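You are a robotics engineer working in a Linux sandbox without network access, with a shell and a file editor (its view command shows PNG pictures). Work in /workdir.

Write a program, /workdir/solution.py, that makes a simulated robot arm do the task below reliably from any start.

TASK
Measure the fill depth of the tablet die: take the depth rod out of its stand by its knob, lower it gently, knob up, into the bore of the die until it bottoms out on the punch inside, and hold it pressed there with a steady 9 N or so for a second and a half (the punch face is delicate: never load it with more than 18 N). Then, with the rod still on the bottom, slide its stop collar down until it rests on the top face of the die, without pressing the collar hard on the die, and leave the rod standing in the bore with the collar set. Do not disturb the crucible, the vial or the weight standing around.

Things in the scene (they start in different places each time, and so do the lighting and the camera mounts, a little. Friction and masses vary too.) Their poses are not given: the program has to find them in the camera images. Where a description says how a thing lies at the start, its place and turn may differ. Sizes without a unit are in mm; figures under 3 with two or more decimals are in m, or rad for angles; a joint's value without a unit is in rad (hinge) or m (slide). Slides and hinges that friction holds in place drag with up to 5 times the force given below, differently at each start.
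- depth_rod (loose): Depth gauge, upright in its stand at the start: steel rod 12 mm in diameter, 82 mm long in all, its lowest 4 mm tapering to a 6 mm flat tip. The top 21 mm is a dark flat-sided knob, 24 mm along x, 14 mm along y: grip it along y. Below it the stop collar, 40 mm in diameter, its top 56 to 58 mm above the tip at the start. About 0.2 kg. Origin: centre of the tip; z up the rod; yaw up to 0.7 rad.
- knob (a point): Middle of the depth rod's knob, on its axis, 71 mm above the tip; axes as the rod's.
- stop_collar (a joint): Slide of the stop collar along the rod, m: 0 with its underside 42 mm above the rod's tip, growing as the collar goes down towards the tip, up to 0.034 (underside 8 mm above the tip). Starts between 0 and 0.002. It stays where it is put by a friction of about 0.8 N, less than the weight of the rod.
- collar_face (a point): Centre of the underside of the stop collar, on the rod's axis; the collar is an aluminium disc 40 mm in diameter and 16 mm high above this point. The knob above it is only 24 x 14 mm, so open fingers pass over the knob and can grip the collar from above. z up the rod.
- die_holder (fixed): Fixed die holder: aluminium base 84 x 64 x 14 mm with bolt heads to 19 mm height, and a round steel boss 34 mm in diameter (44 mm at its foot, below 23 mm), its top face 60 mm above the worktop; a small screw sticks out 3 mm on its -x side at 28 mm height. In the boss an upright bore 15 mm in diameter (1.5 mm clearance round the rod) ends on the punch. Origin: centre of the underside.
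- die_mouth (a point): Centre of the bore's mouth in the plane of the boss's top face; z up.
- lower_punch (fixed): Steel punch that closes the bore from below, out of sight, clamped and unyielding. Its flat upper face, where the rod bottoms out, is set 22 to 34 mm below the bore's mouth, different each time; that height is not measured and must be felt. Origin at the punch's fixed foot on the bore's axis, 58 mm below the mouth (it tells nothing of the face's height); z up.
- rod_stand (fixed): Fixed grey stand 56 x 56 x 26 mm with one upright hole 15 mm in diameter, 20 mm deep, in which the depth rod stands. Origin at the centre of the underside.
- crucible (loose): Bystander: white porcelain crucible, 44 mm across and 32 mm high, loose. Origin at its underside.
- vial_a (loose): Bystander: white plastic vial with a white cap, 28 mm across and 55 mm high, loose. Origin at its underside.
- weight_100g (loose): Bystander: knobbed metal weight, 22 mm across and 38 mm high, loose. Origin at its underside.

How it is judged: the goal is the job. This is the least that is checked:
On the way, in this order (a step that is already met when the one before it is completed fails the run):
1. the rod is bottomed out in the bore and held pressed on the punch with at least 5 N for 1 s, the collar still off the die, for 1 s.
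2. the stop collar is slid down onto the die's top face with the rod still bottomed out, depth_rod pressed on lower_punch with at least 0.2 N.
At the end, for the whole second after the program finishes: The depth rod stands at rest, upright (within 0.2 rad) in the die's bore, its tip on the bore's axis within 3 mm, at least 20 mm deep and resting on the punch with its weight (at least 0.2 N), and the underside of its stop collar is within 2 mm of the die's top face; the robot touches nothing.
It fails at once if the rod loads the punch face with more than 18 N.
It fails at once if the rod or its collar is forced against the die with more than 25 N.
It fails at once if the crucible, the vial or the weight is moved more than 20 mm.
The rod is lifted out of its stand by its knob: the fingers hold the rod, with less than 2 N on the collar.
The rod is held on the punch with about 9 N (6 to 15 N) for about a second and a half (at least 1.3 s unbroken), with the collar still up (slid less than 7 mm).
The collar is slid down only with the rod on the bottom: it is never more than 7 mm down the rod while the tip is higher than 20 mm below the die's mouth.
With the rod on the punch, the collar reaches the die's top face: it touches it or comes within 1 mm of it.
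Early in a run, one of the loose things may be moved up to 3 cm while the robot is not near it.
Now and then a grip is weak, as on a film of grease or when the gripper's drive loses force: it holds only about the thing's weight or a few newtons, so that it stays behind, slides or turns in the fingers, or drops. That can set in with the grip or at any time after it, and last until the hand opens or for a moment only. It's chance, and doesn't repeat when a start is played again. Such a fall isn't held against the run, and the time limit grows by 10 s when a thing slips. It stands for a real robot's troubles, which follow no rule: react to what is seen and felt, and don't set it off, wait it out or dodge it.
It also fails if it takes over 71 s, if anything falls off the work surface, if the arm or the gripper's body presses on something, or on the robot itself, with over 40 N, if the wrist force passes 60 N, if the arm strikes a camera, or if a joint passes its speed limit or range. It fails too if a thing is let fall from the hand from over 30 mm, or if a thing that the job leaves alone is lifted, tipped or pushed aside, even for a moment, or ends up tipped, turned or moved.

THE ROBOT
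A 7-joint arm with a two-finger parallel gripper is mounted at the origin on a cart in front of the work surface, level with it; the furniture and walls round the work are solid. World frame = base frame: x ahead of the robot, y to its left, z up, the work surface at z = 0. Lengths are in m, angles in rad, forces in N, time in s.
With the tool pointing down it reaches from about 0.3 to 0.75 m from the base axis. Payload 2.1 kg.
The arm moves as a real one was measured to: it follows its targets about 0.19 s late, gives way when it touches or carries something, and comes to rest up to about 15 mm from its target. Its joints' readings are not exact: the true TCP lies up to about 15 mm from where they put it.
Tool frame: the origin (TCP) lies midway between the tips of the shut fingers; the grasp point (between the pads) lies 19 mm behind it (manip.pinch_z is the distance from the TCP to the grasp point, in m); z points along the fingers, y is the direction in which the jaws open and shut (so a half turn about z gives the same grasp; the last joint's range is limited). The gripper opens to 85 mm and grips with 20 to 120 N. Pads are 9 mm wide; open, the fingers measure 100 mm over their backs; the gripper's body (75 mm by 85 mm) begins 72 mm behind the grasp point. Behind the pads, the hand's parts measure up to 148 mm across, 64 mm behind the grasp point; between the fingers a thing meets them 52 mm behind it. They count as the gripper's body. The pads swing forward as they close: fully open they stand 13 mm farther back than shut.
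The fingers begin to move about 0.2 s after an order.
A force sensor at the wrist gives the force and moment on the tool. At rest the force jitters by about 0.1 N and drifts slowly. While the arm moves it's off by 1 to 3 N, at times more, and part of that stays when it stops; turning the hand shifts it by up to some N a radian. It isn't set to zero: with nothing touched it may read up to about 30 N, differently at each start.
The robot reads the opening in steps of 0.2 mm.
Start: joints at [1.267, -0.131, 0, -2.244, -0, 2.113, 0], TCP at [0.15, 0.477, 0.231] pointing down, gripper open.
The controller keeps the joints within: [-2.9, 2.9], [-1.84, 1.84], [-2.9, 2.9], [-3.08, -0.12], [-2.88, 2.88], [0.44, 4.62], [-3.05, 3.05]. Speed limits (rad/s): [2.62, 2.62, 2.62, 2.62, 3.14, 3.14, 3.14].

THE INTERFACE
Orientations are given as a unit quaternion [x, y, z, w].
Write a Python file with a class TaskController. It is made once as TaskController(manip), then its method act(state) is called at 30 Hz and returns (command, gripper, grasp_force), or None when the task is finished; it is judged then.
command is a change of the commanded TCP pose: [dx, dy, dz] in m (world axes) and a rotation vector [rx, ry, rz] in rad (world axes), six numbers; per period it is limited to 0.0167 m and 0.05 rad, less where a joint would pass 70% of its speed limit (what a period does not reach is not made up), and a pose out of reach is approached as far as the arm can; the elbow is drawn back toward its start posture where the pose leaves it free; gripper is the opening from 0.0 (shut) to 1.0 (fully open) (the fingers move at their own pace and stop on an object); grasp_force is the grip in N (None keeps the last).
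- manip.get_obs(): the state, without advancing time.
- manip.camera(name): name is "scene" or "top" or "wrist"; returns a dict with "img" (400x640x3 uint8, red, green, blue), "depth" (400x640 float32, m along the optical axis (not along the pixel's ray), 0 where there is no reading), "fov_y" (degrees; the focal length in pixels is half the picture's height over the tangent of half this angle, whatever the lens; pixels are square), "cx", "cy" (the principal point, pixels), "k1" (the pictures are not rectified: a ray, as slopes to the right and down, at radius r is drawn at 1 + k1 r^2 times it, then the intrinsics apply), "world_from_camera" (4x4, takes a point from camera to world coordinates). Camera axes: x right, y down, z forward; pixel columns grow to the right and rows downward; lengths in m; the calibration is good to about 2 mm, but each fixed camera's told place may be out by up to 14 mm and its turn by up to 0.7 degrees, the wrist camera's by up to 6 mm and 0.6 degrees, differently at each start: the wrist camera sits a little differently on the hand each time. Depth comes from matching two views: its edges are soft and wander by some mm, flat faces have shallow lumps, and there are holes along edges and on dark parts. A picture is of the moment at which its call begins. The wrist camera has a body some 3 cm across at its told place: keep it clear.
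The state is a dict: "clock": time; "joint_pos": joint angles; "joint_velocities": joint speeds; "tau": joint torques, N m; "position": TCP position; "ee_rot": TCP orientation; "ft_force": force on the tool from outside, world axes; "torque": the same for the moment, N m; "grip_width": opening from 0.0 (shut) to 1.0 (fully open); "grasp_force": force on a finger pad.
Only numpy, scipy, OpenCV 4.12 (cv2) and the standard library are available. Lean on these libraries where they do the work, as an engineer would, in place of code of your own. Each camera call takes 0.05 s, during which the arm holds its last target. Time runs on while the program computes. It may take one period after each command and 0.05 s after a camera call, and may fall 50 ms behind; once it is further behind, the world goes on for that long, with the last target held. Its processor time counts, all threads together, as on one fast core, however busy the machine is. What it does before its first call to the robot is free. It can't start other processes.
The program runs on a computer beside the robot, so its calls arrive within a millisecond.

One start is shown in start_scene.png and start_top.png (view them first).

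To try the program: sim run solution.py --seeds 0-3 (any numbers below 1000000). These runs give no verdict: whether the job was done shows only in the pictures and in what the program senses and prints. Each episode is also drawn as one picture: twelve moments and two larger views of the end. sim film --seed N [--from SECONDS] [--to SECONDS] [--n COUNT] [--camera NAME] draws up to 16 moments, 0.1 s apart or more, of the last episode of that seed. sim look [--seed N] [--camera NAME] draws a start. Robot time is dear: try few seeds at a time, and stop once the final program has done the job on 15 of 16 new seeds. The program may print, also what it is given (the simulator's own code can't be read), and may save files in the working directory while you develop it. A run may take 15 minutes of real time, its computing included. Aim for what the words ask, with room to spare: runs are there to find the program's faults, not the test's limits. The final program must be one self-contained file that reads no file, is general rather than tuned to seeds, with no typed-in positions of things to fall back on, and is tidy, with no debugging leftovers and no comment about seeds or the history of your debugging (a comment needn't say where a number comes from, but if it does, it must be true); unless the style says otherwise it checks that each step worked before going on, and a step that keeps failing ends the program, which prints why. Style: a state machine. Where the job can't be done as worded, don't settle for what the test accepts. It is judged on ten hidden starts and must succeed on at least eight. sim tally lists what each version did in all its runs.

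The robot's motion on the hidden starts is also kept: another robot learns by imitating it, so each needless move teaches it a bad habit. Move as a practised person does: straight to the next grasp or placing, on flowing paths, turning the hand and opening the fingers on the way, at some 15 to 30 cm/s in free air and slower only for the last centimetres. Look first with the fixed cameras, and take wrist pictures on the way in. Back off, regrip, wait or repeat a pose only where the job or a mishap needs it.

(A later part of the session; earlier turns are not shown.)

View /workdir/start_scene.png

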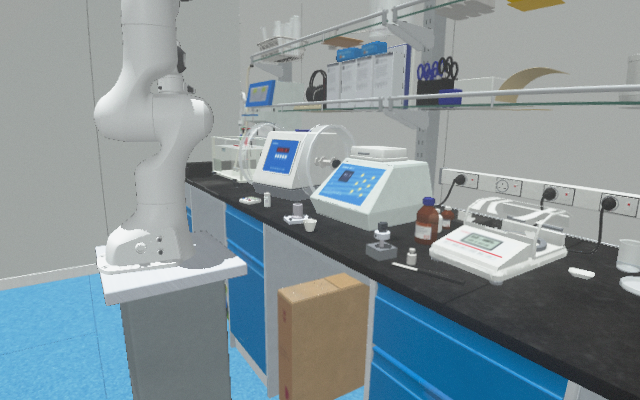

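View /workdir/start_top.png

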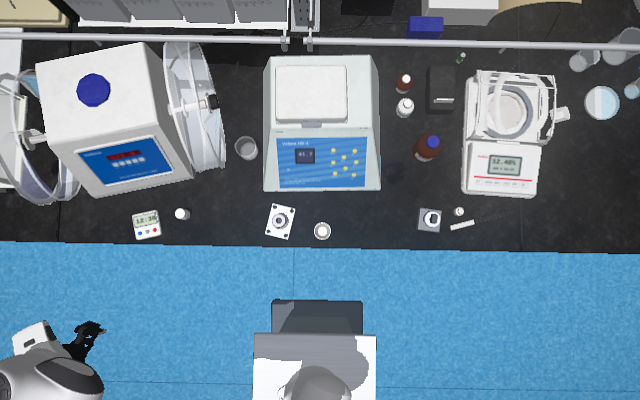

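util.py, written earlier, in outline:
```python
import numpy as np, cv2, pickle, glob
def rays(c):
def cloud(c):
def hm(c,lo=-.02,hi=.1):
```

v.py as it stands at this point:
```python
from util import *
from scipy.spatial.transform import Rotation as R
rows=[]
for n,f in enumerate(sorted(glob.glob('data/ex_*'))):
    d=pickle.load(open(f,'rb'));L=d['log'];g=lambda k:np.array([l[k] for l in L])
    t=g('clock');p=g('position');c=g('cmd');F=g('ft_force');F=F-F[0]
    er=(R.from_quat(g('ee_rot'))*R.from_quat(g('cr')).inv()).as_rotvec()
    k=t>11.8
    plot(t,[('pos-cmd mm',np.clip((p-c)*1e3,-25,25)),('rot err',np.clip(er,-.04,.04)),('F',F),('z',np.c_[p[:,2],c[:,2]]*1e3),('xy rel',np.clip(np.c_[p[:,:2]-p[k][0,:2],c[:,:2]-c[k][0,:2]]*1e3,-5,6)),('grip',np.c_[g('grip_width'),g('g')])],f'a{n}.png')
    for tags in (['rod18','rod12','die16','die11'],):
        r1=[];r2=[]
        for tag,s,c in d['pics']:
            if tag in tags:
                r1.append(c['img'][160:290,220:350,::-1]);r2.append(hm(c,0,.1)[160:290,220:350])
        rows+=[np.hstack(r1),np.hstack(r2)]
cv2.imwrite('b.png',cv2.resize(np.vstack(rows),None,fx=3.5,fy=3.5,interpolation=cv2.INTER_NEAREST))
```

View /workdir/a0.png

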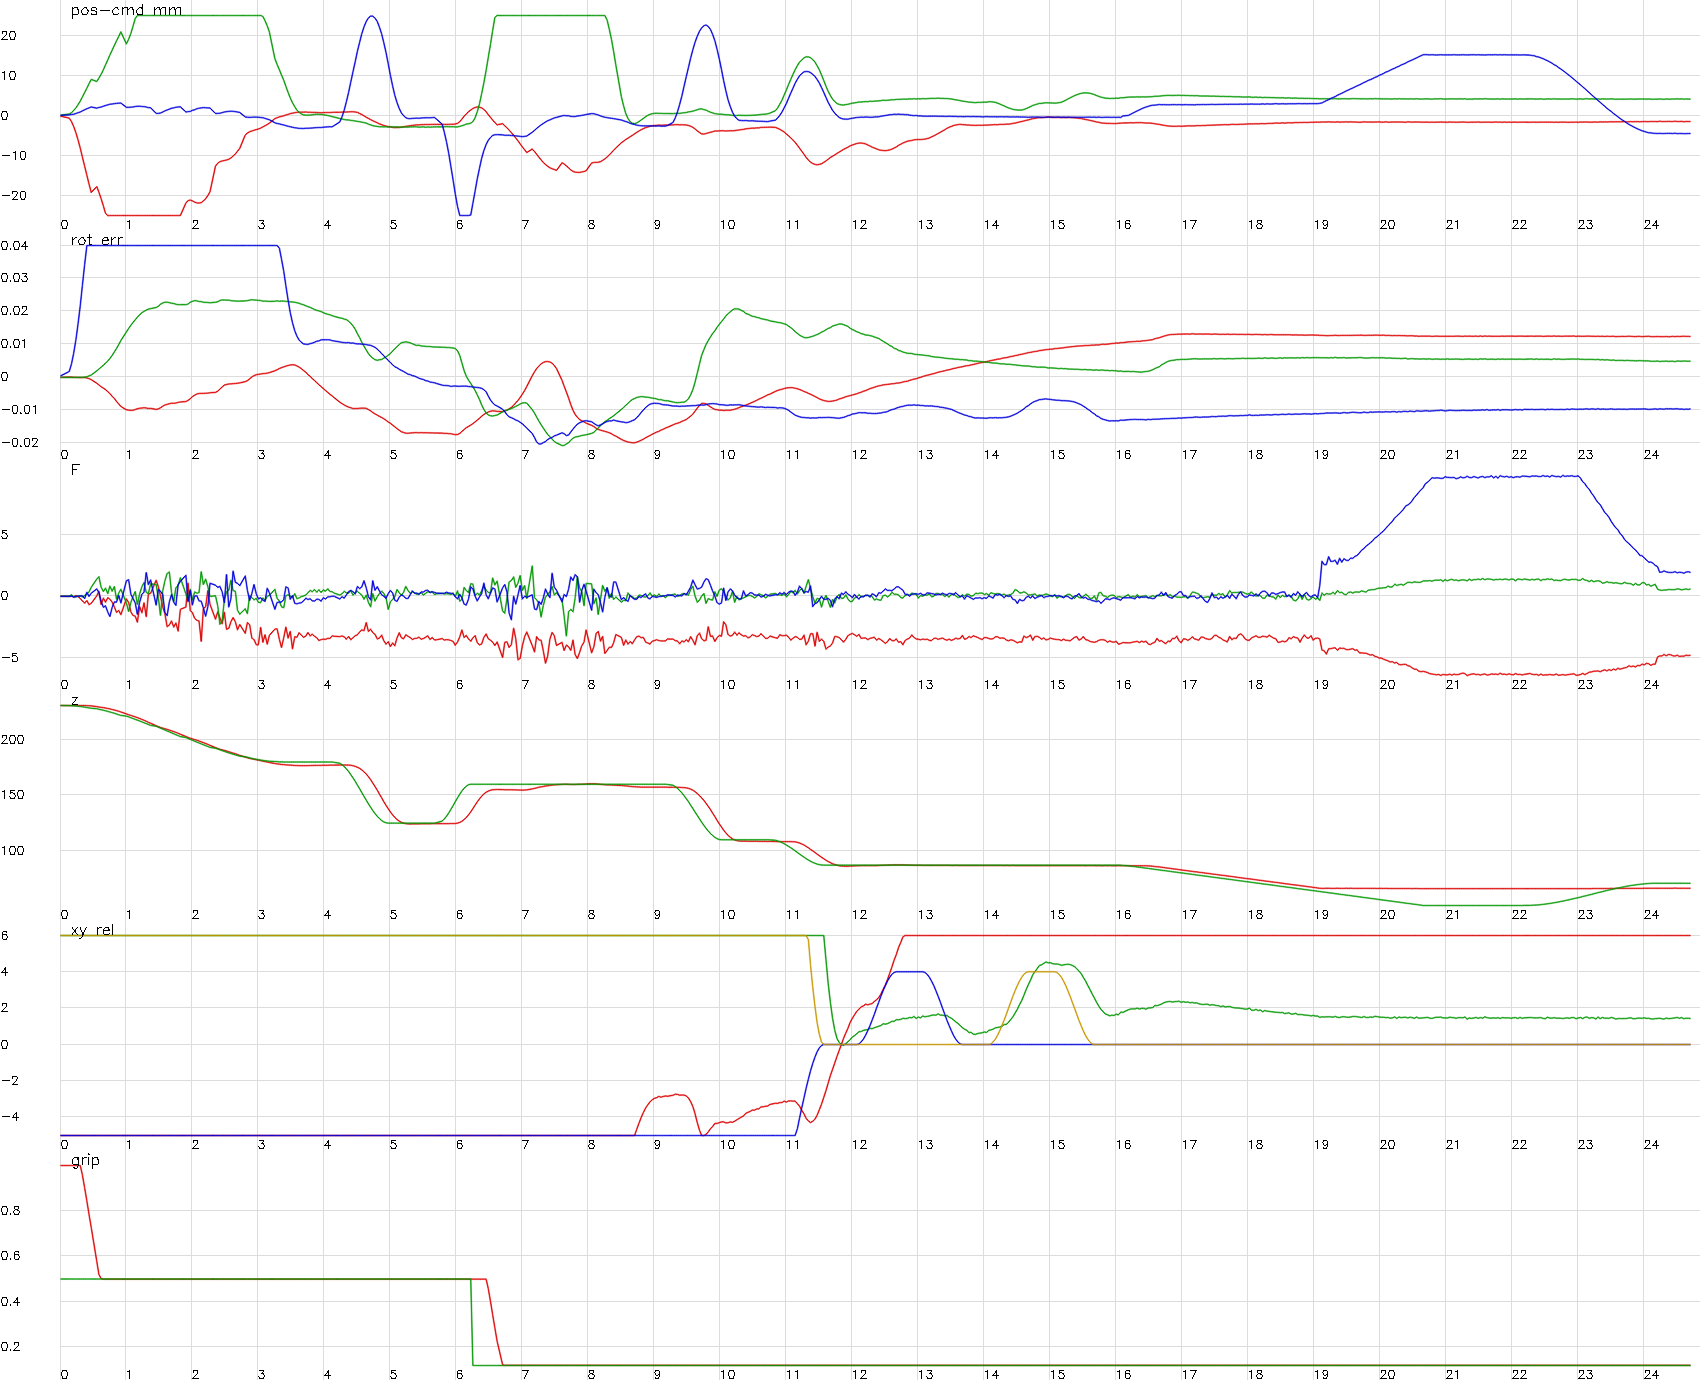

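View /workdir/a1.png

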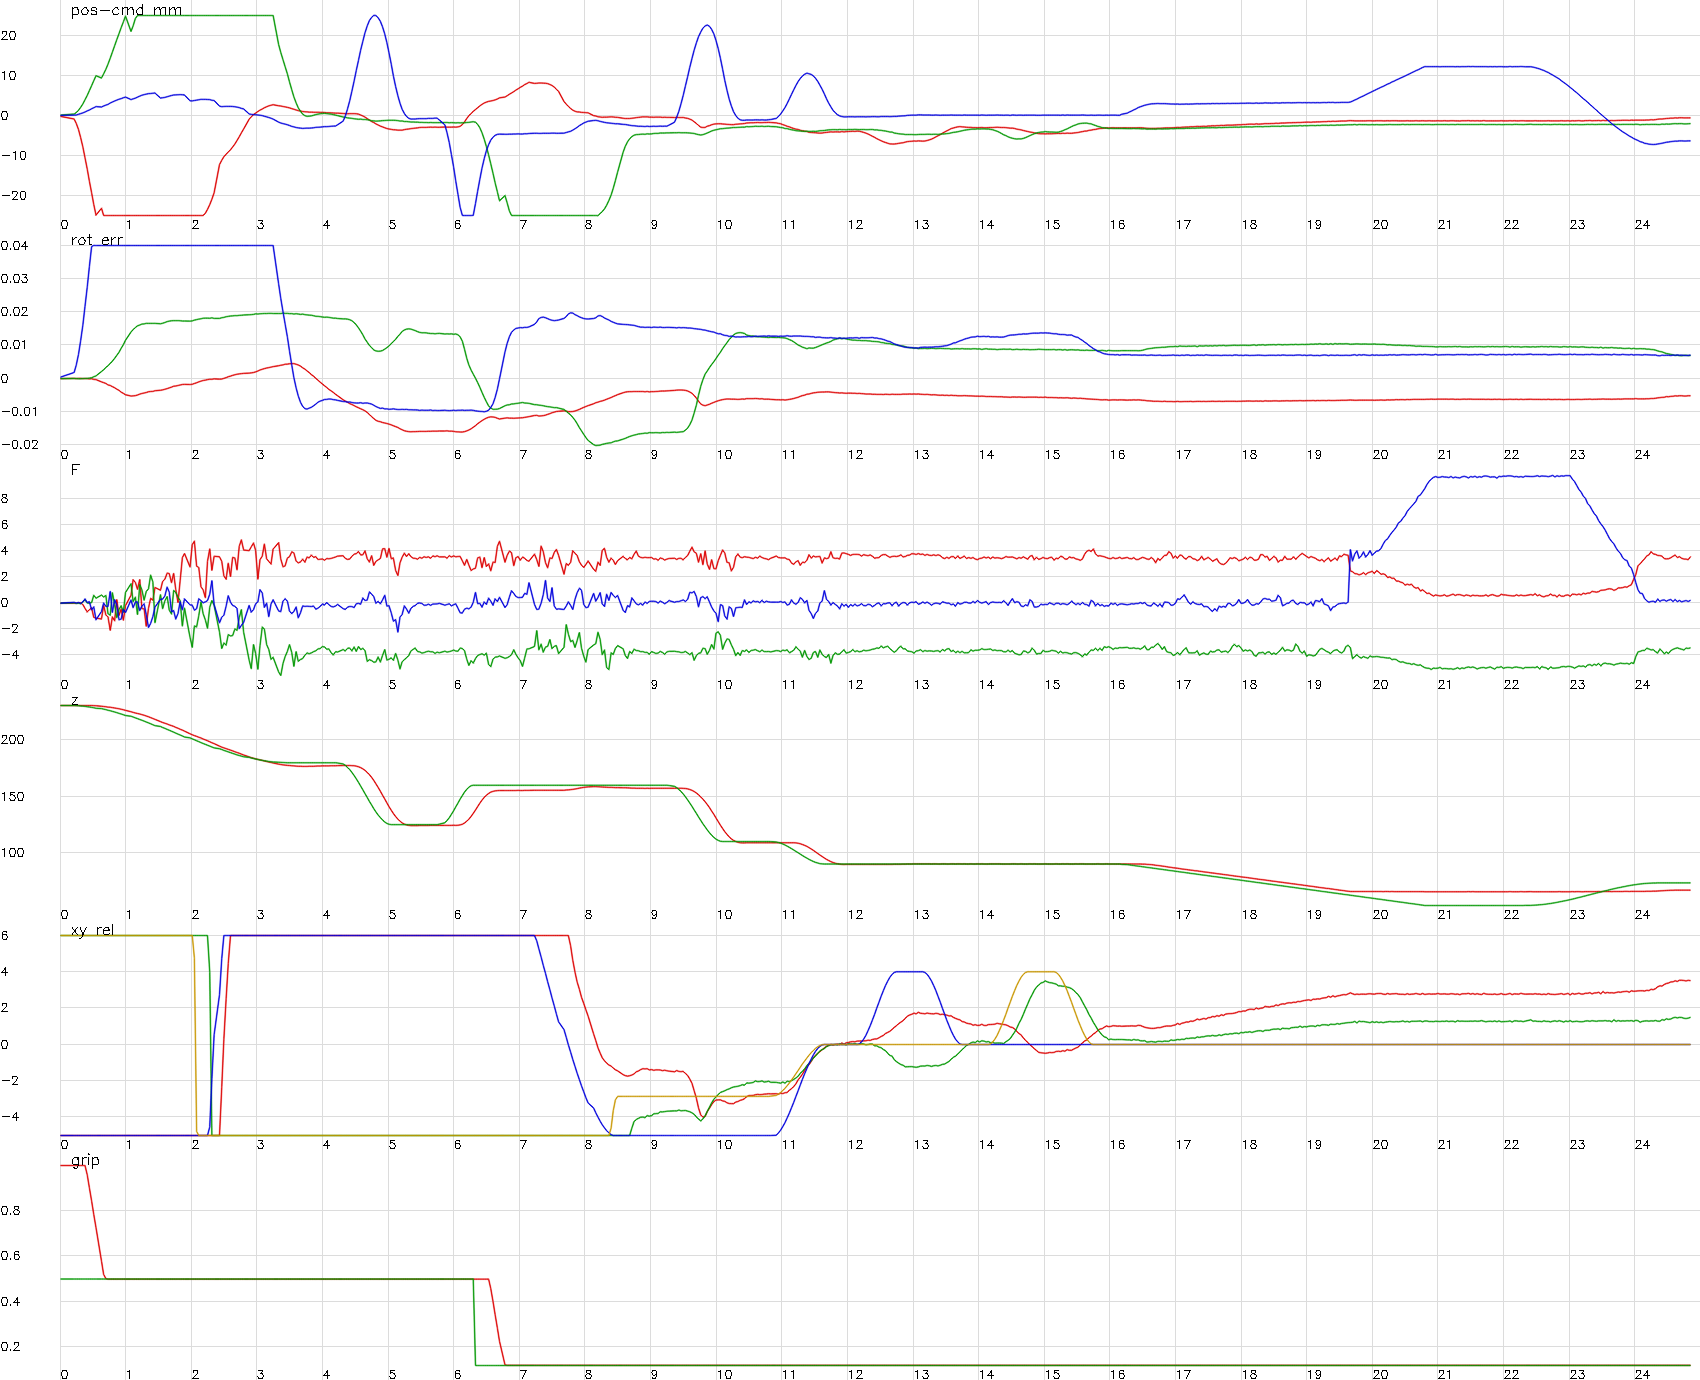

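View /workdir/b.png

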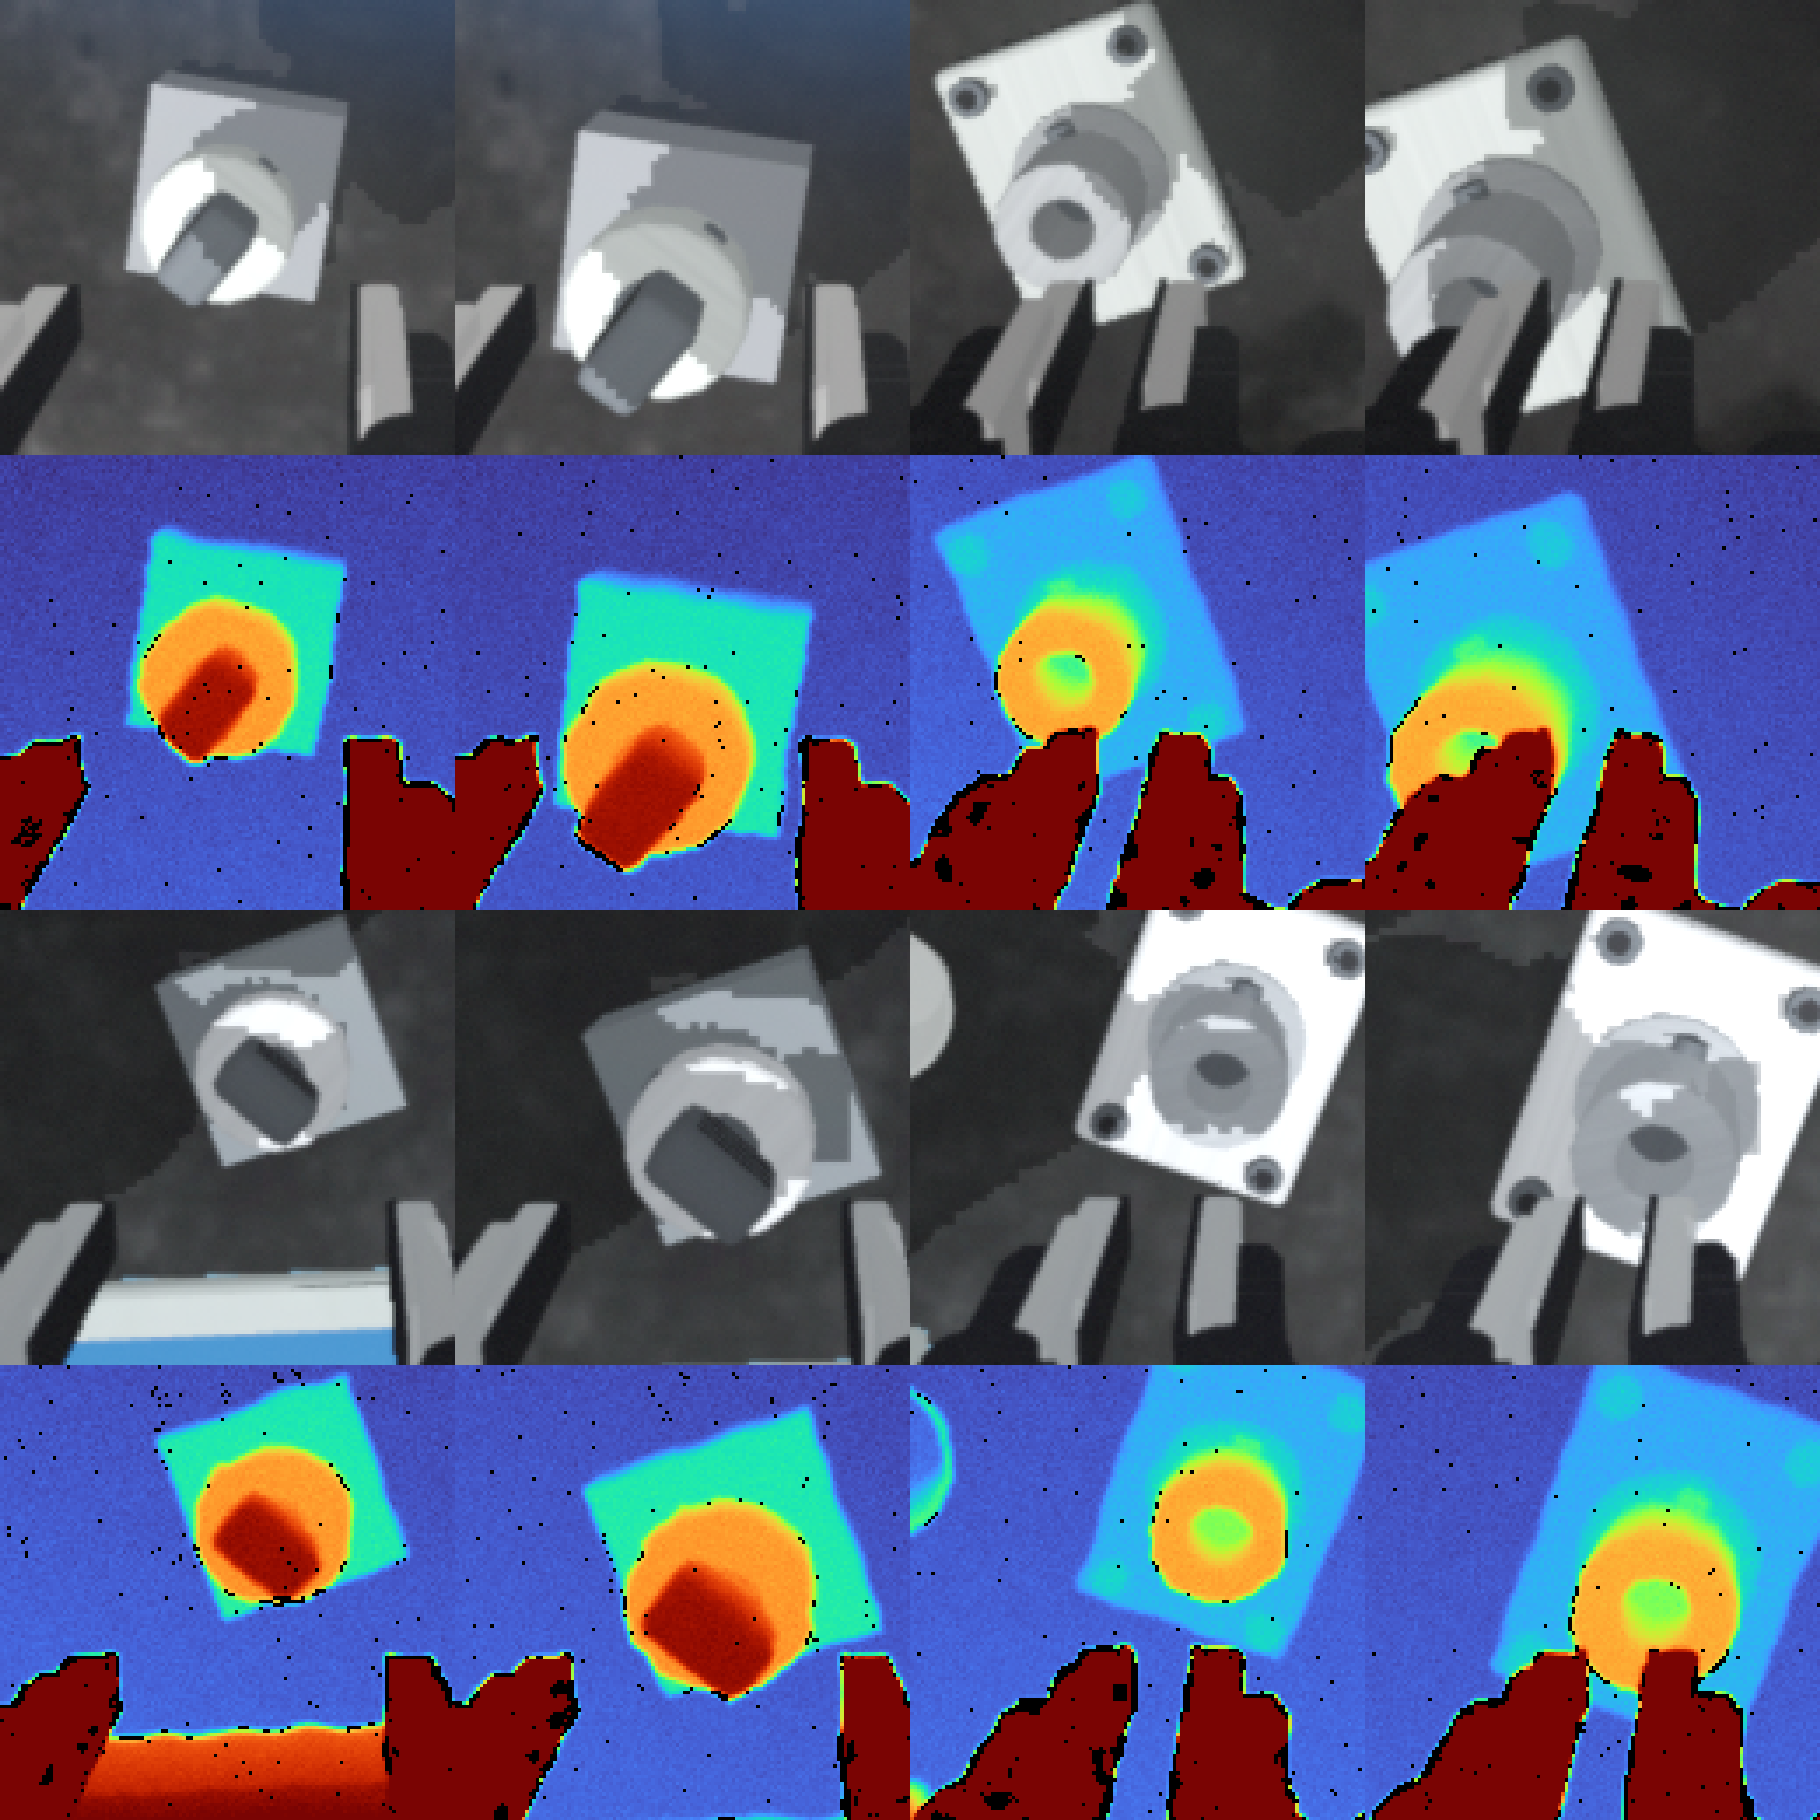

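```bash
cd /workdir; cat > v.py <<'E'
from util import *
from scipy.spatial.transform import Rotation as R
from scipy import ndimage
np.set_printoptions(precision=2,suppress=True,linewidth=200)
def unproj(c,u,v):
    f=200/np.tan(np.radians(c['fov_y'])/2); d=np.array([u-c['cx'],v-c['cy']])/f; x=d.copy()
    for _ in range(4): x=d/(1+c['k1']*x@x)
    return np.r_[x,1]
def cal(c,st):
    Rt=R.from_quat(st['ee_rot']).as_matrix();T=c['world_from_camera']
    Rc=Rt.T@T[:3,:3];tc=Rt.T@(T[:3,3]-st['position'])
    f=200/np.tan(np.radians(c['fov_y'])/2)
    A=[];b=[]
    for sg in (1,-1):
        X=np.array([-.0045,sg*.0425,-.013]);q=Rc.T@(X-tc);u,v=int(q[0]/q[2]*f+c['cx']),int(q[1]/q[2]*f+c['cy'])
        sl=np.s_[v-25:v+30,u-30:u+30]
        dep=c['depth'][sl];im=c['img'][sl].astype(np.float32)
        near=ndimage.binary_opening((dep>0)&(dep<q[2]+.03),iterations=1); 
        zone=ndimage.binary_dilation(near,iterations=5)
        ch=(im[...,2]-im[...,0]); ring=zone&~ndimage.binary_dilation(near,iterations=3)
        bg=np.median(ch[ring]);fg=np.median(ch[near])
        al=np.clip((bg-ch)/(bg-fg),0,1)*zone
        big=cv2.resize(al,None,fx=4,fy=4,interpolation=cv2.INTER_LINEAR)>.5
        vv,uu=np.nonzero(big);uu=(uu+.5)/4-.5+u-30;vv=(vv+.5)/4-.5+v-25
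        top=np.sort(vv)[20]-.125;k=vv<top+6
        ue=sg*(np.sort(sg*uu[k])[-10]+.125)
        r=Rc@unproj(c,ue,top);r/=np.linalg.norm(r);M=np.eye(3)-np.outer(r,r);A.append(M);b.append(M@X)
        print('  px',u,v,ue,top,bg,fg,end='')
    t=np.linalg.lstsq(np.vstack(A),np.hstack(b),rcond=None)[0]
    P=(rays(c)*c['depth'][...,None])@Rc.T+t
    print('\n shift',(t-tc)*1e3,end=' ')
    for sg in (1,-1):
        k=(c['depth']>0)&(P[...,1]*sg>.0445)&(P[...,1]*sg<.048)&(P[...,2]>-.04)&(P[...,2]<-.02)&(abs(P[...,0])<.02)
        print('side x',np.median(P[k][:,0])*1e3,end=' ')
    print()
    return Rc,t,tc
if __name__=='__main__':
  for f in sorted(glob.glob('data/start*')):
    d=pickle.load(open(f,'rb'));cal(d['wrist'],d['st'])
  for f in sorted(glob.glob('data/ex_*')):
    d=pickle.load(open(f,'rb'));Rc,t,tc=cal(d['pics'][0][2],d['pics'][0][1])
    for tag,st,c in d['pics'][3:]:
        Rt=R.from_quat(st['ee_rot']).as_matrix();T=c['world_from_camera']
        P=cloud(c)+Rt@(t-tc);P=P[c['depth']>0];P=P[(abs(P[:,2])<.03)&(np.hypot(*(P[:,:2]-st['position'][:2]).T)<.25)]
        A=np.c_[P[:,:2]-st['position'][:2],np.ones(len(P))];pl=np.r_[0,0,np.median(P[:,2])]
        for tol in (.008,.004,.002,.002):
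            k=abs(P[:,2]-A@pl)<tol;pl=np.linalg.lstsq(A[k],P[k,2],rcond=None)[0]
        print(tag,(Rt.T@(T[:3,3]-st['position'])-tc)*1e3,'plane',pl*1e3,k.sum(),'%.2f'%(np.std((P[:,2]-A@pl)[k])*1e3),'tcp',st['position']*1e3)
E
python3 v.py; cp v.py caltest.py
```

```text
  px 207 242 195.5 249.25 122.0 2.0  px 369 243 361.5 248.75 92.0 11.0
 shift [-1.49 -4.65  4.44] side x -4.616733334867659 side x -5.530284356914036 
  px 207 242 205.75 251.5 125.0 7.0  px 369 243 372.0 250.5 98.0 7.0
 shift [-2.38  0.68  4.9 ] side x -5.867859376496392 side x -5.293980772631657 
  px 207 242 201.75 245.25 136.0 3.0  px 369 243 370.0 245.5 97.0 3.0
 shift [ 1.18 -0.64  6.08] side x -4.930413594158183 side x -5.44927867934359 
  px 207 242 206.75 250.25 107.0 3.0  px 369 243 370.0 251.75 97.0 3.0
 shift [-3.58  0.07  2.12] side x -5.046631056244748 side x -5.937606884746177 
  px 207 242 195.75 249.25 122.0 2.5  px 369 243 361.5 248.75 92.0 10.0
 shift [-1.59 -4.62  4.21] side x -4.6640798093175935 side x -5.930913329994798 
torod [-0.    0.02  0.02] plane [22.54 23.49  2.73] 14821 0.78 tcp [259.72 413.58 214.88]
torod [0.   0.02 0.  ] plane [24.1  19.38  3.03] 26647 0.76 tcp [329.6  347.52 205.04]
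torod [-0.    0.02  0.03] plane [26.75 14.33  2.93] 37508 0.75 tcp [384.78 266.85 195.04]
torod [ 0.01  0.01 -0.  ] plane [28.36  9.72  2.83] 48160 0.74 tcp [417.93 188.08 186.02]
torod [-0.01 -0.01  0.01] plane [29.18  6.11  2.78] 52676 0.74 tcp [431.85 129.23 179.57]
rod18 [-0.01 -0.01  0.02] plane [29.39  4.4   2.83] 55467 0.73 tcp [435.28 102.07 177.21]
rod12 [-0.01 -0.    0.02] plane [29.84  3.46  2.95] 68880 0.70 tcp [432.26  99.64 124.48]
todie [-0.02  0.02  0.04] plane [29.81  3.01  3.17] 65017 0.72 tcp [438.72  94.08 155.21]
todie [-0.01  0.01 -0.01] plane [30.32 -0.54  3.13] 67999 0.71 tcp [447.4   33.46 154.87]
todie [ 0.01 -0.01  0.  ] plane [30.16 -6.52  3.23] 63795 0.72 tcp [461.6  -63.24 159.52]
todie [-0.   -0.01  0.01] plane [ 28.86 -12.65   3.55] 71098 0.73 tcp [ 477.13 -164.57  160.24]
todie [ 0.02 -0.01  0.  ] plane [ 27.36 -17.06   3.94] 75561 0.73 tcp [ 489.37 -232.94  159.11]
die16 [0. 0. 0.] plane [ 27.15 -17.99   4.06] 77472 0.73 tcp [ 495.09 -245.01  157.27]
die11 [-0.01 -0.02  0.04] plane [ 26.96 -18.7    3.91] 101000 0.70 tcp [ 494.64 -245.06  108.46]
die08 [-0.01 -0.04  0.06] plane [ 25.86 -20.8    3.99] 116633 0.69 tcp [ 504.87 -269.15   86.65]
touch [-0.01 -0.01  0.03] plane [ 25.65 -20.89   3.77] 129598 0.67 tcp [ 505.1  -269.45   65.97]
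  px 207 242 205.75 251.5 125.0 7.0  px 369 243 372.0 250.5 98.0 7.0
 shift [-2.39  0.68  4.9 ] side x -5.726048935783074 side x -5.236884654110388 
torod [-0.02 -0.02 -0.02] plane [27.39 18.44  4.36] 18101 0.79 tcp [291.02 396.79 218.56]
torod [-0.01  0.01 -0.  ] plane [29.46 11.74  4.42] 34828 0.77 tcp [378.14 309.05 208.04]
torod [-0.02  0.    0.01] plane [31.06  4.14  4.28] 49107 0.75 tcp [441.78 198.45 196.93]
torod [ 0.01 -0.02 -0.01] plane [31.02 -2.59  4.16] 55426 0.74 tcp [471.88  89.25 186.9 ]
torod [-0.01 -0.01 -0.02] plane [29.93 -7.56  4.08] 59994 0.74 tcp [476.86   8.35 179.72]
rod18 [-0.   -0.01 -0.  ] plane [29.6  -9.7   4.17] 61780 0.74 tcp [474.06 -26.56 177.41]
rod12 [ 0.   -0.02 -0.02] plane [ 29.85 -10.91   4.19] 82092 0.70 tcp [470.55 -28.31 124.3 ]
todie [-0.01  0.03 -0.01] plane [ 29.77 -10.75   4.48] 70772 0.72 tcp [476.01 -22.87 155.33]
todie [-0.01 -0.07  0.  ] plane [30.12 -8.8   4.52] 68471 0.72 tcp [475.42  17.5  155.47]
todie [-0.01  0.   -0.01] plane [29.87 -5.26  4.56] 70026 0.72 tcp [467.81  86.34 155.56]
todie [-0.02 -0.03 -0.  ] plane [29.34 -1.97  4.68] 64139 0.72 tcp [458.03 153.05 158.55]
todie [-0.03 -0.05  0.  ] plane [29.21 -0.04  4.76] 64075 0.72 tcp [455.01 199.37 157.92]
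die16 [ 0.   -0.01 -0.01] plane [29.04  0.41  4.76] 63903 0.72 tcp [455.   209.15 157.33]
die11 [-0.01 -0.03 -0.02] plane [29.13  0.17  4.35] 80651 0.69 tcp [453.75 210.73 108.87]
die08 [ 0.   -0.02 -0.03] plane [29.34  0.03  4.34] 90663 0.68 tcp [457.47 213.08  90.02]
touch [-0.01 -0.01 -0.01] plane [29.33 -0.34  4.13] 102582 0.67 tcp [459.24 214.09  65.37]
```

```bash
cd /workdir; cat > solution.py <<'E'
"""Measure the fill depth of a tablet die with a depth rod and set the rod's stop collar."""
from collections import deque, namedtuple

import cv2
import numpy as np
from scipy import ndimage
from scipy.spatial.transform import Rotation

DT = 1 / 30
UP = np.array([0.0, 0.0, 1.0])

# Sizes from the job description, m.
ROD_LENGTH = 0.082
KNOB_SIZE = (0.024, 0.014)
COLLAR_RADIUS = 0.020
COLLAR_THICKNESS = 0.016
COLLAR_TOP = 0.057          # above the tip, with the collar up
STAND_FLOOR = 0.006         # bottom of the stand's hole, above the worktop
DIE_TOP = 0.060
BOSS_RADIUS = 0.017
BORE_RADIUS = 0.0075
MIN_FILL, MAX_FILL = 0.022, 0.034
FULL_OPENING = 0.085

# Corner of an open pad as the wrist camera sees it, in the tool frame (mirrored in y).
PAD_CORNER = np.array([-0.0045, 0.0429, -0.013])


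# ---------------------------------------------------------------- cameras

class Lens:
    """Pinhole model with one radial term."""

    def __init__(self, shot):
        rows, cols = shot["depth"].shape
        focal = rows / 2 / np.tan(np.radians(shot["fov_y"]) / 2)
        self.focal, self.k1 = focal, shot["k1"]
        self.centre = np.array([shot["cx"], shot["cy"]])
        self.rays = self.ray(np.dstack(np.meshgrid(np.arange(cols), np.arange(rows))))

    def ray(self, pixel):
        drawn = ((np.asarray(pixel) - self.centre) / self.focal).astype(np.float32)
        x, y = drawn[..., 0], drawn[..., 1]
        radius2, scale = x * x + y * y, 1.0
        for _ in range(4):
            scale = 1 + self.k1 * radius2 / scale ** 2
        return np.stack([x / scale, y / scale, np.ones_like(x)], axis=-1)

    def pixel(self, point):
        slope = point[..., :2] / point[..., 2:]
        radius2 = slope[..., :1] ** 2 + slope[..., 1:] ** 2
        return slope * (1 + self.k1 * radius2) * self.focal + self.centre


def transform(pose, points):
    return points @ pose[:3, :3].T + pose[:3, 3]


def cloud(shot, lens, pose, stride=1):
    depth = shot["depth"][::stride, ::stride]
    seen = depth > 0
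    return transform(pose, lens.rays[::stride, ::stride][seen] * depth[seen][:, None])


def fit_worktop(points, tolerances):
    """Plane z = a x + b y + c through the commonest height near z = 0, or None."""
    points = points[np.abs(points[:, 2]) < 0.04]
    counts, edges = np.histogram(points[:, 2], np.arange(-0.04, 0.041, 0.004))
    plane = np.array([0.0, 0.0, edges[counts.argmax()] + 0.002])
    basis = np.c_[points[:, :2], np.ones(len(points))]
    for tolerance in tolerances:
        near = np.abs(points[:, 2] - basis @ plane) < tolerance
        if near.sum() < 300:
            return None
        plane = np.linalg.lstsq(basis[near], points[near, 2], rcond=None)[0]
    return plane


class Overview:
    """Height map of the worktop within reach, from the top camera."""

    CELL = 0.003
    CORNER = np.array([0.27, -0.72])
    SHAPE = (170, 480)
    # Rings round a thing's axis: (inner radius, outer radius, height).
    ROD = ((0, 0.007, 0.083), (0.013, 0.018, 0.063), (0.024, 0.029, 0.026), (0.041, 0.046, 0))
    DIE = ((0.009, 0.015, 0.057), (0.025, 0.032, 0.014), (0.036, 0.041, 0.011))

    def __init__(self, shot):
        self.shot, self.lens = shot, Lens(shot)
        points = cloud(shot, self.lens, shot["world_from_camera"])
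        cells = np.floor((points[:, :2] - self.CORNER) / self.CELL).astype(int)
        inside = ((cells >= 0) & (cells < self.SHAPE)).all(axis=1) & (points[:, 2] > -0.05)
        points, cells = points[inside], cells[inside]
        self.plane = fit_worktop(points[::7], (0.012, 0.008, 0.006, 0.005))
        if self.plane is None:
            self.plane = np.zeros(3)
        heights = points[:, 2] - points[:, :2] @ self.plane[:2] - self.plane[2]
        grid = np.full(self.SHAPE, -1, np.float32)
        np.maximum.at(grid, tuple(cells.T), heights.astype(np.float32))
        self.seen = (grid > -1).astype(np.float32)
        self.heights = np.clip(grid, 0, 0.12)

    def find(self, rings, away_from=None):
        """Place whose surroundings best match the rings, or None if none matches well."""
        steps = np.arange(-15, 16) * self.CELL
        radius = np.hypot(*np.meshgrid(steps, steps))
        misfit = 0
        for inner, outer, height in rings:
            ring = ((radius >= inner) & (radius <= outer)).astype(np.float32)
            prior = 0.15 * ring.sum()       # makes unseen places count as a poor match
            error = cv2.filter2D(np.abs(self.heights - height) * self.seen, -1, ring)
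            misfit += (error + 0.02 * prior) / (cv2.filter2D(self.seen, -1, ring) + prior) / len(rings)
        places = self.CORNER + (np.dstack(np.indices(self.SHAPE)) + 0.5) * self.CELL
        if away_from is not None:
            misfit[np.linalg.norm(places - away_from, axis=2) < 0.05] = np.inf
        best = np.unravel_index(misfit.argmin(), self.SHAPE)
        return places[best] if misfit[best] < 0.011 else None

    def knob_yaw(self, place):
        """Rough direction of the dark knob on the bright collar."""
        steps = np.arange(-15, 16) * 0.001
        offsets = np.dstack(np.meshgrid(steps, steps)).reshape(-1, 2)
        offsets = offsets[np.linalg.norm(offsets, axis=1) < 0.016]
        height = self.plane @ np.r_[place, 1] + 0.078
        points = np.c_[place + offsets, np.full(len(offsets), height)]
        pixels = self.lens.pixel(transform(np.linalg.inv(self.shot["world_from_camera"]), points))
        grey = ndimage.map_coordinates(self.shot["img"][..., 1].astype(np.float32), pixels.T[::-1], order=1)
        spread = np.cov(offsets[grey <= np.percentile(grey, 45)].T)
        yaw = 0.5 * np.arctan2(2 * spread[0, 1], spread[0, 0] - spread[1, 1])
        return float(np.clip(yaw, -0.7, 0.7))


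def pad_corner_pixel(shot, guess, distance, side):
    """Pixel of a pad's inner corner: depth finds the finger, colour sharpens its outline."""
    left, top = int(guess[0]) - 30, int(guess[1]) - 25
    window = np.s_[top:top + 55, left:left + 60]
    depth, colour = shot["depth"][window], shot["img"][window].astype(np.float32)
    finger = ndimage.binary_opening((depth > 0) & (depth < distance + 0.03))
    if finger.sum() < 100:
        return None
    zone = ndimage.binary_dilation(finger, iterations=5)
    behind = zone & ~ndimage.binary_dilation(finger, iterations=3)
    tint = colour[..., 2] - colour[..., 0]
    back, front = np.median(tint[behind]), np.median(tint[finger])
    cover = (back - tint) / (back - front) * zone if abs(back - front) > 25 else finger
    fine = cv2.resize(np.clip(cover, 0, 1).astype(np.float32), None, fx=4, fy=4) > 0.5
    rows, cols = (np.array(np.nonzero(fine)) + 0.5) / 4 - 0.5
    row = np.sort(rows)[20] - 0.125
    col = side * (np.sort(side * cols[rows < row + 6])[-10] + 0.125)
    return np.array([left + col, top + row])


def calibrate_mount(shot, lens, told):
    """Shift the wrist camera's told pose on the hand so the open pads lie where they are seen."""
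    normals, targets = [], []
    for side in (1, -1):
        corner = PAD_CORNER * [1, side, 1]
        expected = transform(np.linalg.inv(told), corner)
        pixel = pad_corner_pixel(shot, lens.pixel(expected), expected[2], side)
        if pixel is None:
            return None
        ray = told[:3, :3] @ lens.ray(pixel)
        across = np.eye(3) - np.outer(ray, ray) / (ray @ ray)
        normals.append(across)
        targets.append(across @ corner)
    mount = told.copy()
    mount[:3, 3] = np.linalg.lstsq(np.vstack(normals), np.hstack(targets), rcond=None)[0]
    return mount if np.linalg.norm(mount[:3, 3] - told[:3, 3]) < 0.014 else None


FINE = 0.0005               # cell of the grids in which flat faces are matched
Face = namedtuple("Face", "centre yaw seen")


def face_template(inside):
    """+1 on a flat face, -1 in a 3 mm band round it; inside(x, y) tells the face's shape."""
    steps = np.arange(-48, 49) * FINE
    face = inside(*np.meshgrid(steps, steps, indexing="ij"))
    band = ndimage.distance_transform_edt(~face) * FINE <= 0.003
    return np.where(face, 1, np.where(band, -1, 0)).astype(np.float32)


def knob_template(yaw):
    c, s = np.cos(yaw), np.sin(yaw)
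    return face_template(lambda x, y: (np.abs(c * x + s * y) <= KNOB_SIZE[0] / 2)
                         & (np.abs(c * y - s * x) <= KNOB_SIZE[1] / 2))


DIE_FACE = {0.0: face_template(lambda x, y: (np.hypot(x, y) <= BOSS_RADIUS) & (np.hypot(x, y) >= BORE_RADIUS))}
COLLAR_FACE = {0.0: face_template(lambda x, y: np.hypot(x, y) <= COLLAR_RADIUS)}
KNOB_FACE = {yaw: knob_template(yaw) for yaw in np.arange(-1.55, 1.56, 0.05)}


class WristView:
    """A wrist picture in the arm's own coordinates, turned about the TCP so the worktop is level."""

    def __init__(self, shot, lens, hand, mount, level):
        self.shot, self.lens, self.tcp = shot, lens, hand[:3, 3]
        self.hand = hand.copy()
        self.hand[:3, :3] = level.as_matrix() @ hand[:3, :3]
        self.level, self.worktop = level, None
        points = cloud(shot, lens, self.hand @ mount, stride=5) - [*self.tcp[:2], 0]
        plane = fit_worktop(points[np.hypot(points[:, 0], points[:, 1]) < 0.25], (0.008, 0.004, 0.002, 0.002))
        if plane is not None and np.hypot(*plane[:2]) < 0.07:
            self.level = Rotation.from_rotvec([-plane[1], plane[0], 0]) * level
            self.hand[:3, :3] = self.level.as_matrix() @ hand[:3, :3]
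            self.worktop = plane[2]
        self.pose = self.hand @ mount

    def heights_over(self, centre, cells):
        """Height, relative to centre's, of what is seen towards each cell of a level grid round it."""
        steps = np.arange(-cells, cells + 1) * FINE
        grid = np.dstack([*np.meshgrid(steps, steps, indexing="ij"), np.zeros((len(steps),) * 2)]) + centre
        points = transform(np.linalg.inv(self.pose), grid)
        pixels = self.lens.pixel(points).astype(np.float32)
        depth = cv2.remap(self.shot["depth"], pixels, None, cv2.INTER_NEAREST)
        rise = (1 - depth / points[..., 2]) * (self.pose[2, 3] - centre[2])
        return np.where(depth > 0, rise, np.nan)

    def find_face(self, templates, guess, reach, rise=0.004):
        """Match a level face near guess: up to reach from it sideways and rise in height.

        Cells that are hidden or have no reading count neither for nor against a match.
        """
        centre = np.array(guess, float)
        for search, tolerance in ((reach, rise), (0.003, 0.002)):
            cells = int(search / FINE)
            heights = self.heights_over(centre, cells + 48)
            vote = (np.abs(heights) < tolerance).astype(np.float32) - (heights <= -tolerance)
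            scores = {yaw: cv2.matchTemplate(vote, template, cv2.TM_CCORR) for yaw, template in templates.items()}
            yaw = max(scores, key=lambda key: scores[key].max())
            template, score = templates[yaw], scores[yaw]
            i, j = np.unravel_index(score.argmax(), score.shape)
            patch = np.s_[i:i + 97, j:j + 97]
            on_face = (template > 0) & (vote[patch] > 0)
            if on_face.sum() < 100:
                return None
            peak = np.clip(score - score.max() + 30, 0, None)
            centre[:2] += (np.array(ndimage.center_of_mass(peak)) - cells) * FINE
            centre[2] += np.median(heights[patch][on_face])
        agreement = score.max() / np.abs(vote[patch] * template).sum()
        if agreement < 0.7:
            return None
        self.agreement = agreement
        return Face(centre, yaw, on_face.sum() / (template > 0).sum())
E
cat > v.py <<'E'
from solution import *
import glob,pickle,time
np.set_printoptions(precision=1,suppress=True,linewidth=200)
def pose(st):
    T=np.eye(4);T[:3,:3]=Rotation.from_quat(st['ee_rot']).as_matrix();T[:3,3]=st['position'];return T
for f in sorted(glob.glob('data/start*')):
    d=pickle.load(open(f,'rb'));t=time.time();o=Overview(d['top']);r=o.find(o.ROD);di=o.find(o.DIE,r);print(r*1e3,di*1e3,o.knob_yaw(r),time.time()-t)
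for f in sorted(glob.glob('data/ex_*')):
    d=pickle.load(open(f,'rb'));o=Overview(d['top']);r=o.find(o.ROD);di=o.find(o.DIE,r);print(r*1e3,di*1e3,o.knob_yaw(r))
    _,st,c=d['pics'][0];lens=Lens(c);told=np.linalg.inv(pose(st))@c['world_from_camera'];m=calibrate_mount(c,lens,told);print((m-told)[:3,3]*1e3)
    lv=Rotation.identity()
    for tag,st,c in d['pics'][1:]:
        t=time.time();v=WristView(c,lens,c['world_from_camera']@np.linalg.inv(told),m,lv);lv=v.level
        if v.worktop is None: print(tag,'none');continue
        s=''
        def sh(F): return ' -' if F is None else f' {(F.centre-[0,0,v.worktop])*1e3} y{F.yaw:.2f} s{F.seen:.2f} a{v.agreement:.2f}'
        C=v.find_face(COLLAR_FACE,[*r,v.worktop+.063],.045);s+=sh(C)
        if C: s+=sh(v.find_face(KNOB_FACE,C.centre+[0,0,.025],.004))
        D=v.find_face(DIE_FACE,[*di,v.worktop+.06],.045);s+=' |'+sh(D)
        print(tag,v.tcp*1e3,'%.1f'%(v.worktop*1e3),s,'%.0fms'%((time.time()-t)*1e3))
E
OMP_NUM_THREADS=1 python3 v.py
```

```text
[433.5 103.5] [ 496.5 -244.5] -0.7 0.09794497489929199
[475.5 -25.5] [457.5 211.5] 0.7 0.08826804161071777
[478.5 166.5] [ 523.5 -244.5] -0.2797309858828609 0.10500621795654297
[ 445.5 -133.5] [475.5 190.5] 0.7 0.09082221984863281
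[433.5 103.5] [ 496.5 -244.5] -0.7
[-2.2 -4.8  2.7]
torod none
torod none
torod [259.7 413.6 214.9] 4.2  - | - 13ms
torod [329.6 347.5 205. ] 4.6  [454.1  93.3  63.1] y0.00 s0.41 a0.83 - | - 51ms
torod [384.8 266.8 195. ] 4.5  [454.9  91.   63.1] y0.00 s0.56 a0.84 [454.5  90.7  87.7] y-0.55 s0.76 a0.76 | - 93ms
torod [417.9 188.1 186. ] 4.4  [454.5  88.6  63.2] y0.00 s0.52 a0.80 [454.   89.5  87.7] y-0.55 s0.74 a0.71 | - 89ms
torod [431.8 129.2 179.6] 4.4  [454.3  87.1  63.2] y0.00 s0.51 a0.77 [454.7  87.5  87.7] y-0.55 s0.66 a0.76 | - 90ms
rod18 [435.3 102.1 177.2] 4.4  [454.5  86.6  63.2] y0.00 s0.49 a0.81 [453.6  87.   87.7] y-0.65 s0.75 a0.74 | - 90ms
rod12 [432.2  99.6 124.5] 4.5  [454.4  87.1  63.1] y0.00 s0.50 a0.84 [454.4  86.7  87.7] y-0.70 s0.83 a0.84 | - 91ms
todie [438.7  94.1 155.2] 4.7  [454.6  86.9  63.2] y0.00 s0.47 a0.83 [454.3  86.5  87.6] y-0.60 s0.77 a0.78 | - 87ms
todie [447.4  33.5 154.9] 4.7  [453.9  84.9  63.2] y0.00 s0.45 a0.80 [453.3  84.8  87.7] y-0.65 s0.79 a0.76 | - 92ms
todie [461.6 -63.2 159.5] 4.8  [452.4  82.2  63. ] y0.00 s0.45 a0.81 [452.3  81.9  87.8] y-0.75 s0.77 a0.76 | [ 513.5 -268.    59.6] y0.00 s0.86 a0.81 93ms
todie [ 477.1 -164.5  160.2] 5.1  [451.4  79.7  63.1] y0.00 s0.50 a0.85 [451.3  78.5  87.6] y-0.65 s0.79 a0.76 | [ 512.5 -269.3   59.7] y0.00 s0.82 a0.79 91ms
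todie [ 489.4 -232.9  159.1] 5.5  - | [ 511.1 -271.8   59.8] y0.00 s0.72 a0.80 13ms
die16 [ 495.1 -245.   157.3] 5.6  - | [ 510.7 -272.3   59.7] y0.00 s0.72 a0.74 13ms
die11 [ 494.6 -245.   108.4] 5.4  - | [ 510.8 -272.3   59.9] y0.00 s0.38 a0.82 13ms
die08 [ 504.9 -269.1   86.6] 5.5  - | [ 510.5 -273.9   59.8] y0.00 s0.45 a0.81 13ms
touch [ 505.1 -269.4   65.9] 5.3  - | [ 510.5 -273.3   59.9] y0.00 s0.32 a0.82 13ms
[475.5 -25.5] [457.5 211.5] 0.7
[-3.   0.5  3.4]
torod none
torod none
torod [291.  396.8 218.6] 5.9  - | [454.4 219.3  59.8] y0.00 s0.83 a0.78 13ms
torod [378.1 309.  208. ] 6.0  - | [455.2 216.5  59.7] y0.00 s0.79 a0.73 13ms
torod [441.7 198.4 196.9] 5.8  [476.2 -25.9  62.7] y0.00 s0.49 a0.81 [475.6 -25.5  87.3] y0.85 s0.76 a0.75 | - 92ms
torod [471.9  89.3 186.9] 5.7  [475.9 -28.7  62.8] y0.00 s0.45 a0.82 [476.3 -28.2  87.4] y0.85 s0.74 a0.72 | [455.3 209.9  59.7] y0.00 s0.81 a0.78 91ms
torod [476.8   8.3 179.7] 5.7  [475.1 -30.7  62.8] y0.00 s0.42 a0.73 [475.  -29.9  87.3] y0.85 s0.77 a0.74 | [455.  208.   59.6] y0.00 s0.83 a0.81 91ms
rod18 [474.  -26.6 177.4] 5.7  [474.9 -30.9  62.6] y0.00 s0.45 a0.80 [474.6 -30.8  87.3] y0.85 s0.77 a0.76 | [454.4 207.4  59.6] y0.00 s0.87 a0.83 90ms
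rod12 [470.6 -28.3 124.3] 5.7  [475.2 -31.   62.7] y0.00 s0.43 a0.76 [474.4 -31.4  87.4] y0.85 s0.81 a0.79 | [454.6 207.1  59.6] y0.00 s0.69 a0.83 92ms
todie [476.  -22.9 155.3] 6.0  [475.3 -31.4  62.8] y0.00 s0.42 a0.76 [474.2 -31.   87.3] y0.90 s0.79 a0.76 | [454.7 207.5  59.8] y0.00 s0.84 a0.79 90ms
todie [475.4  17.6 155.5] 6.1  [475.4 -30.5  62.7] y0.00 s0.42 a0.79 [475.3 -29.4  87.4] y0.85 s0.76 a0.73 | [454.9 207.9  59.6] y0.00 s0.86 a0.81 91ms
todie [467.8  86.3 155.6] 6.1  [476.5 -28.5  62.6] y0.00 s0.45 a0.83 [476.  -27.5  87.3] y0.90 s0.77 a0.75 | [455.5 210.2  59.6] y0.00 s0.81 a0.77 90ms
todie [458.  153.1 158.5] 6.2  [476.5 -26.8  62.6] y0.00 s0.49 a0.81 [476.3 -26.6  87.4] y0.90 s0.74 a0.72 | [456.  212.   59.7] y0.00 s0.79 a0.76 89ms
todie [455.  199.4 157.9] 6.3  [477.2 -25.5  62.6] y0.00 s0.52 a0.84 [476.8 -24.8  87.2] y0.90 s0.65 a0.86 | [456.3 213.3  59.6] y0.00 s0.82 a0.79 89ms
die16 [455.  209.2 157.3] 6.3  [476.7 -25.2  62.5] y0.00 s0.54 a0.84 [476.5 -24.4  86.4] y0.95 s0.25 a0.78 | [456.1 213.7  59.7] y0.00 s0.77 a0.73 93ms
die11 [453.7 210.8 108.9] 5.9  - | [456.3 213.9  59.7] y0.00 s0.68 a0.77 14ms
die08 [457.5 213.1  90. ] 5.9  - | [456.7 213.7  59.6] y0.00 s0.63 a0.77 13ms
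touch [459.2 214.1  65.4] 5.6  - | [456.9 213.5  59.7] y0.00 s0.50 a0.81 14ms
```

```bash
cd /workdir; cat > v.py <<'E'
import numpy as np,glob,pickle
from scipy.spatial.transform import Rotation as R
for f in sorted(glob.glob('data/ex_*')):
    L=pickle.load(open(f,'rb'))['log'];g=lambda k:np.array([l[k] for l in L]);t=g('clock');k=t<11.8
    t=t[k];p=g('position')[k];c=g('cmd')[k];res=[]
    for d in np.arange(0.03,.24,.02):
        for tau in np.arange(.03,.24,.02):
            m=np.zeros_like(p);m[0]=p[0]
            for i in range(1,len(t)):
                u=np.array([np.interp(t[i]-d,t,c[:,a]) for a in range(3)]);dt=t[i]-t[i-1];m[i]=m[i-1]+(u-m[i-1])*dt/(tau+dt)
            e=m-p;res.append((np.std(np.diff(e,axis=0))*1e3,np.std(e)*1e3,d,tau))
    print(np.round(sorted(res)[:3],3));print(np.round(sorted(res,key=lambda r:r[1])[:3],3))
E
python3 v.py
```

```text
[[0.25  2.953 0.15  0.11 ]
 [0.256 2.524 0.15  0.09 ]
 [0.256 2.933 0.17  0.09 ]]
[[0.306 2.492 0.19  0.05 ]
 [0.268 2.5   0.17  0.07 ]
 [0.368 2.505 0.21  0.03 ]]
[[0.247 2.267 0.15  0.09 ]
 [0.25  2.933 0.15  0.11 ]
 [0.252 2.33  0.13  0.11 ]]
[[0.31  2.243 0.19  0.05 ]
 [0.264 2.248 0.17  0.07 ]
 [0.382 2.263 0.21  0.03 ]]
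```

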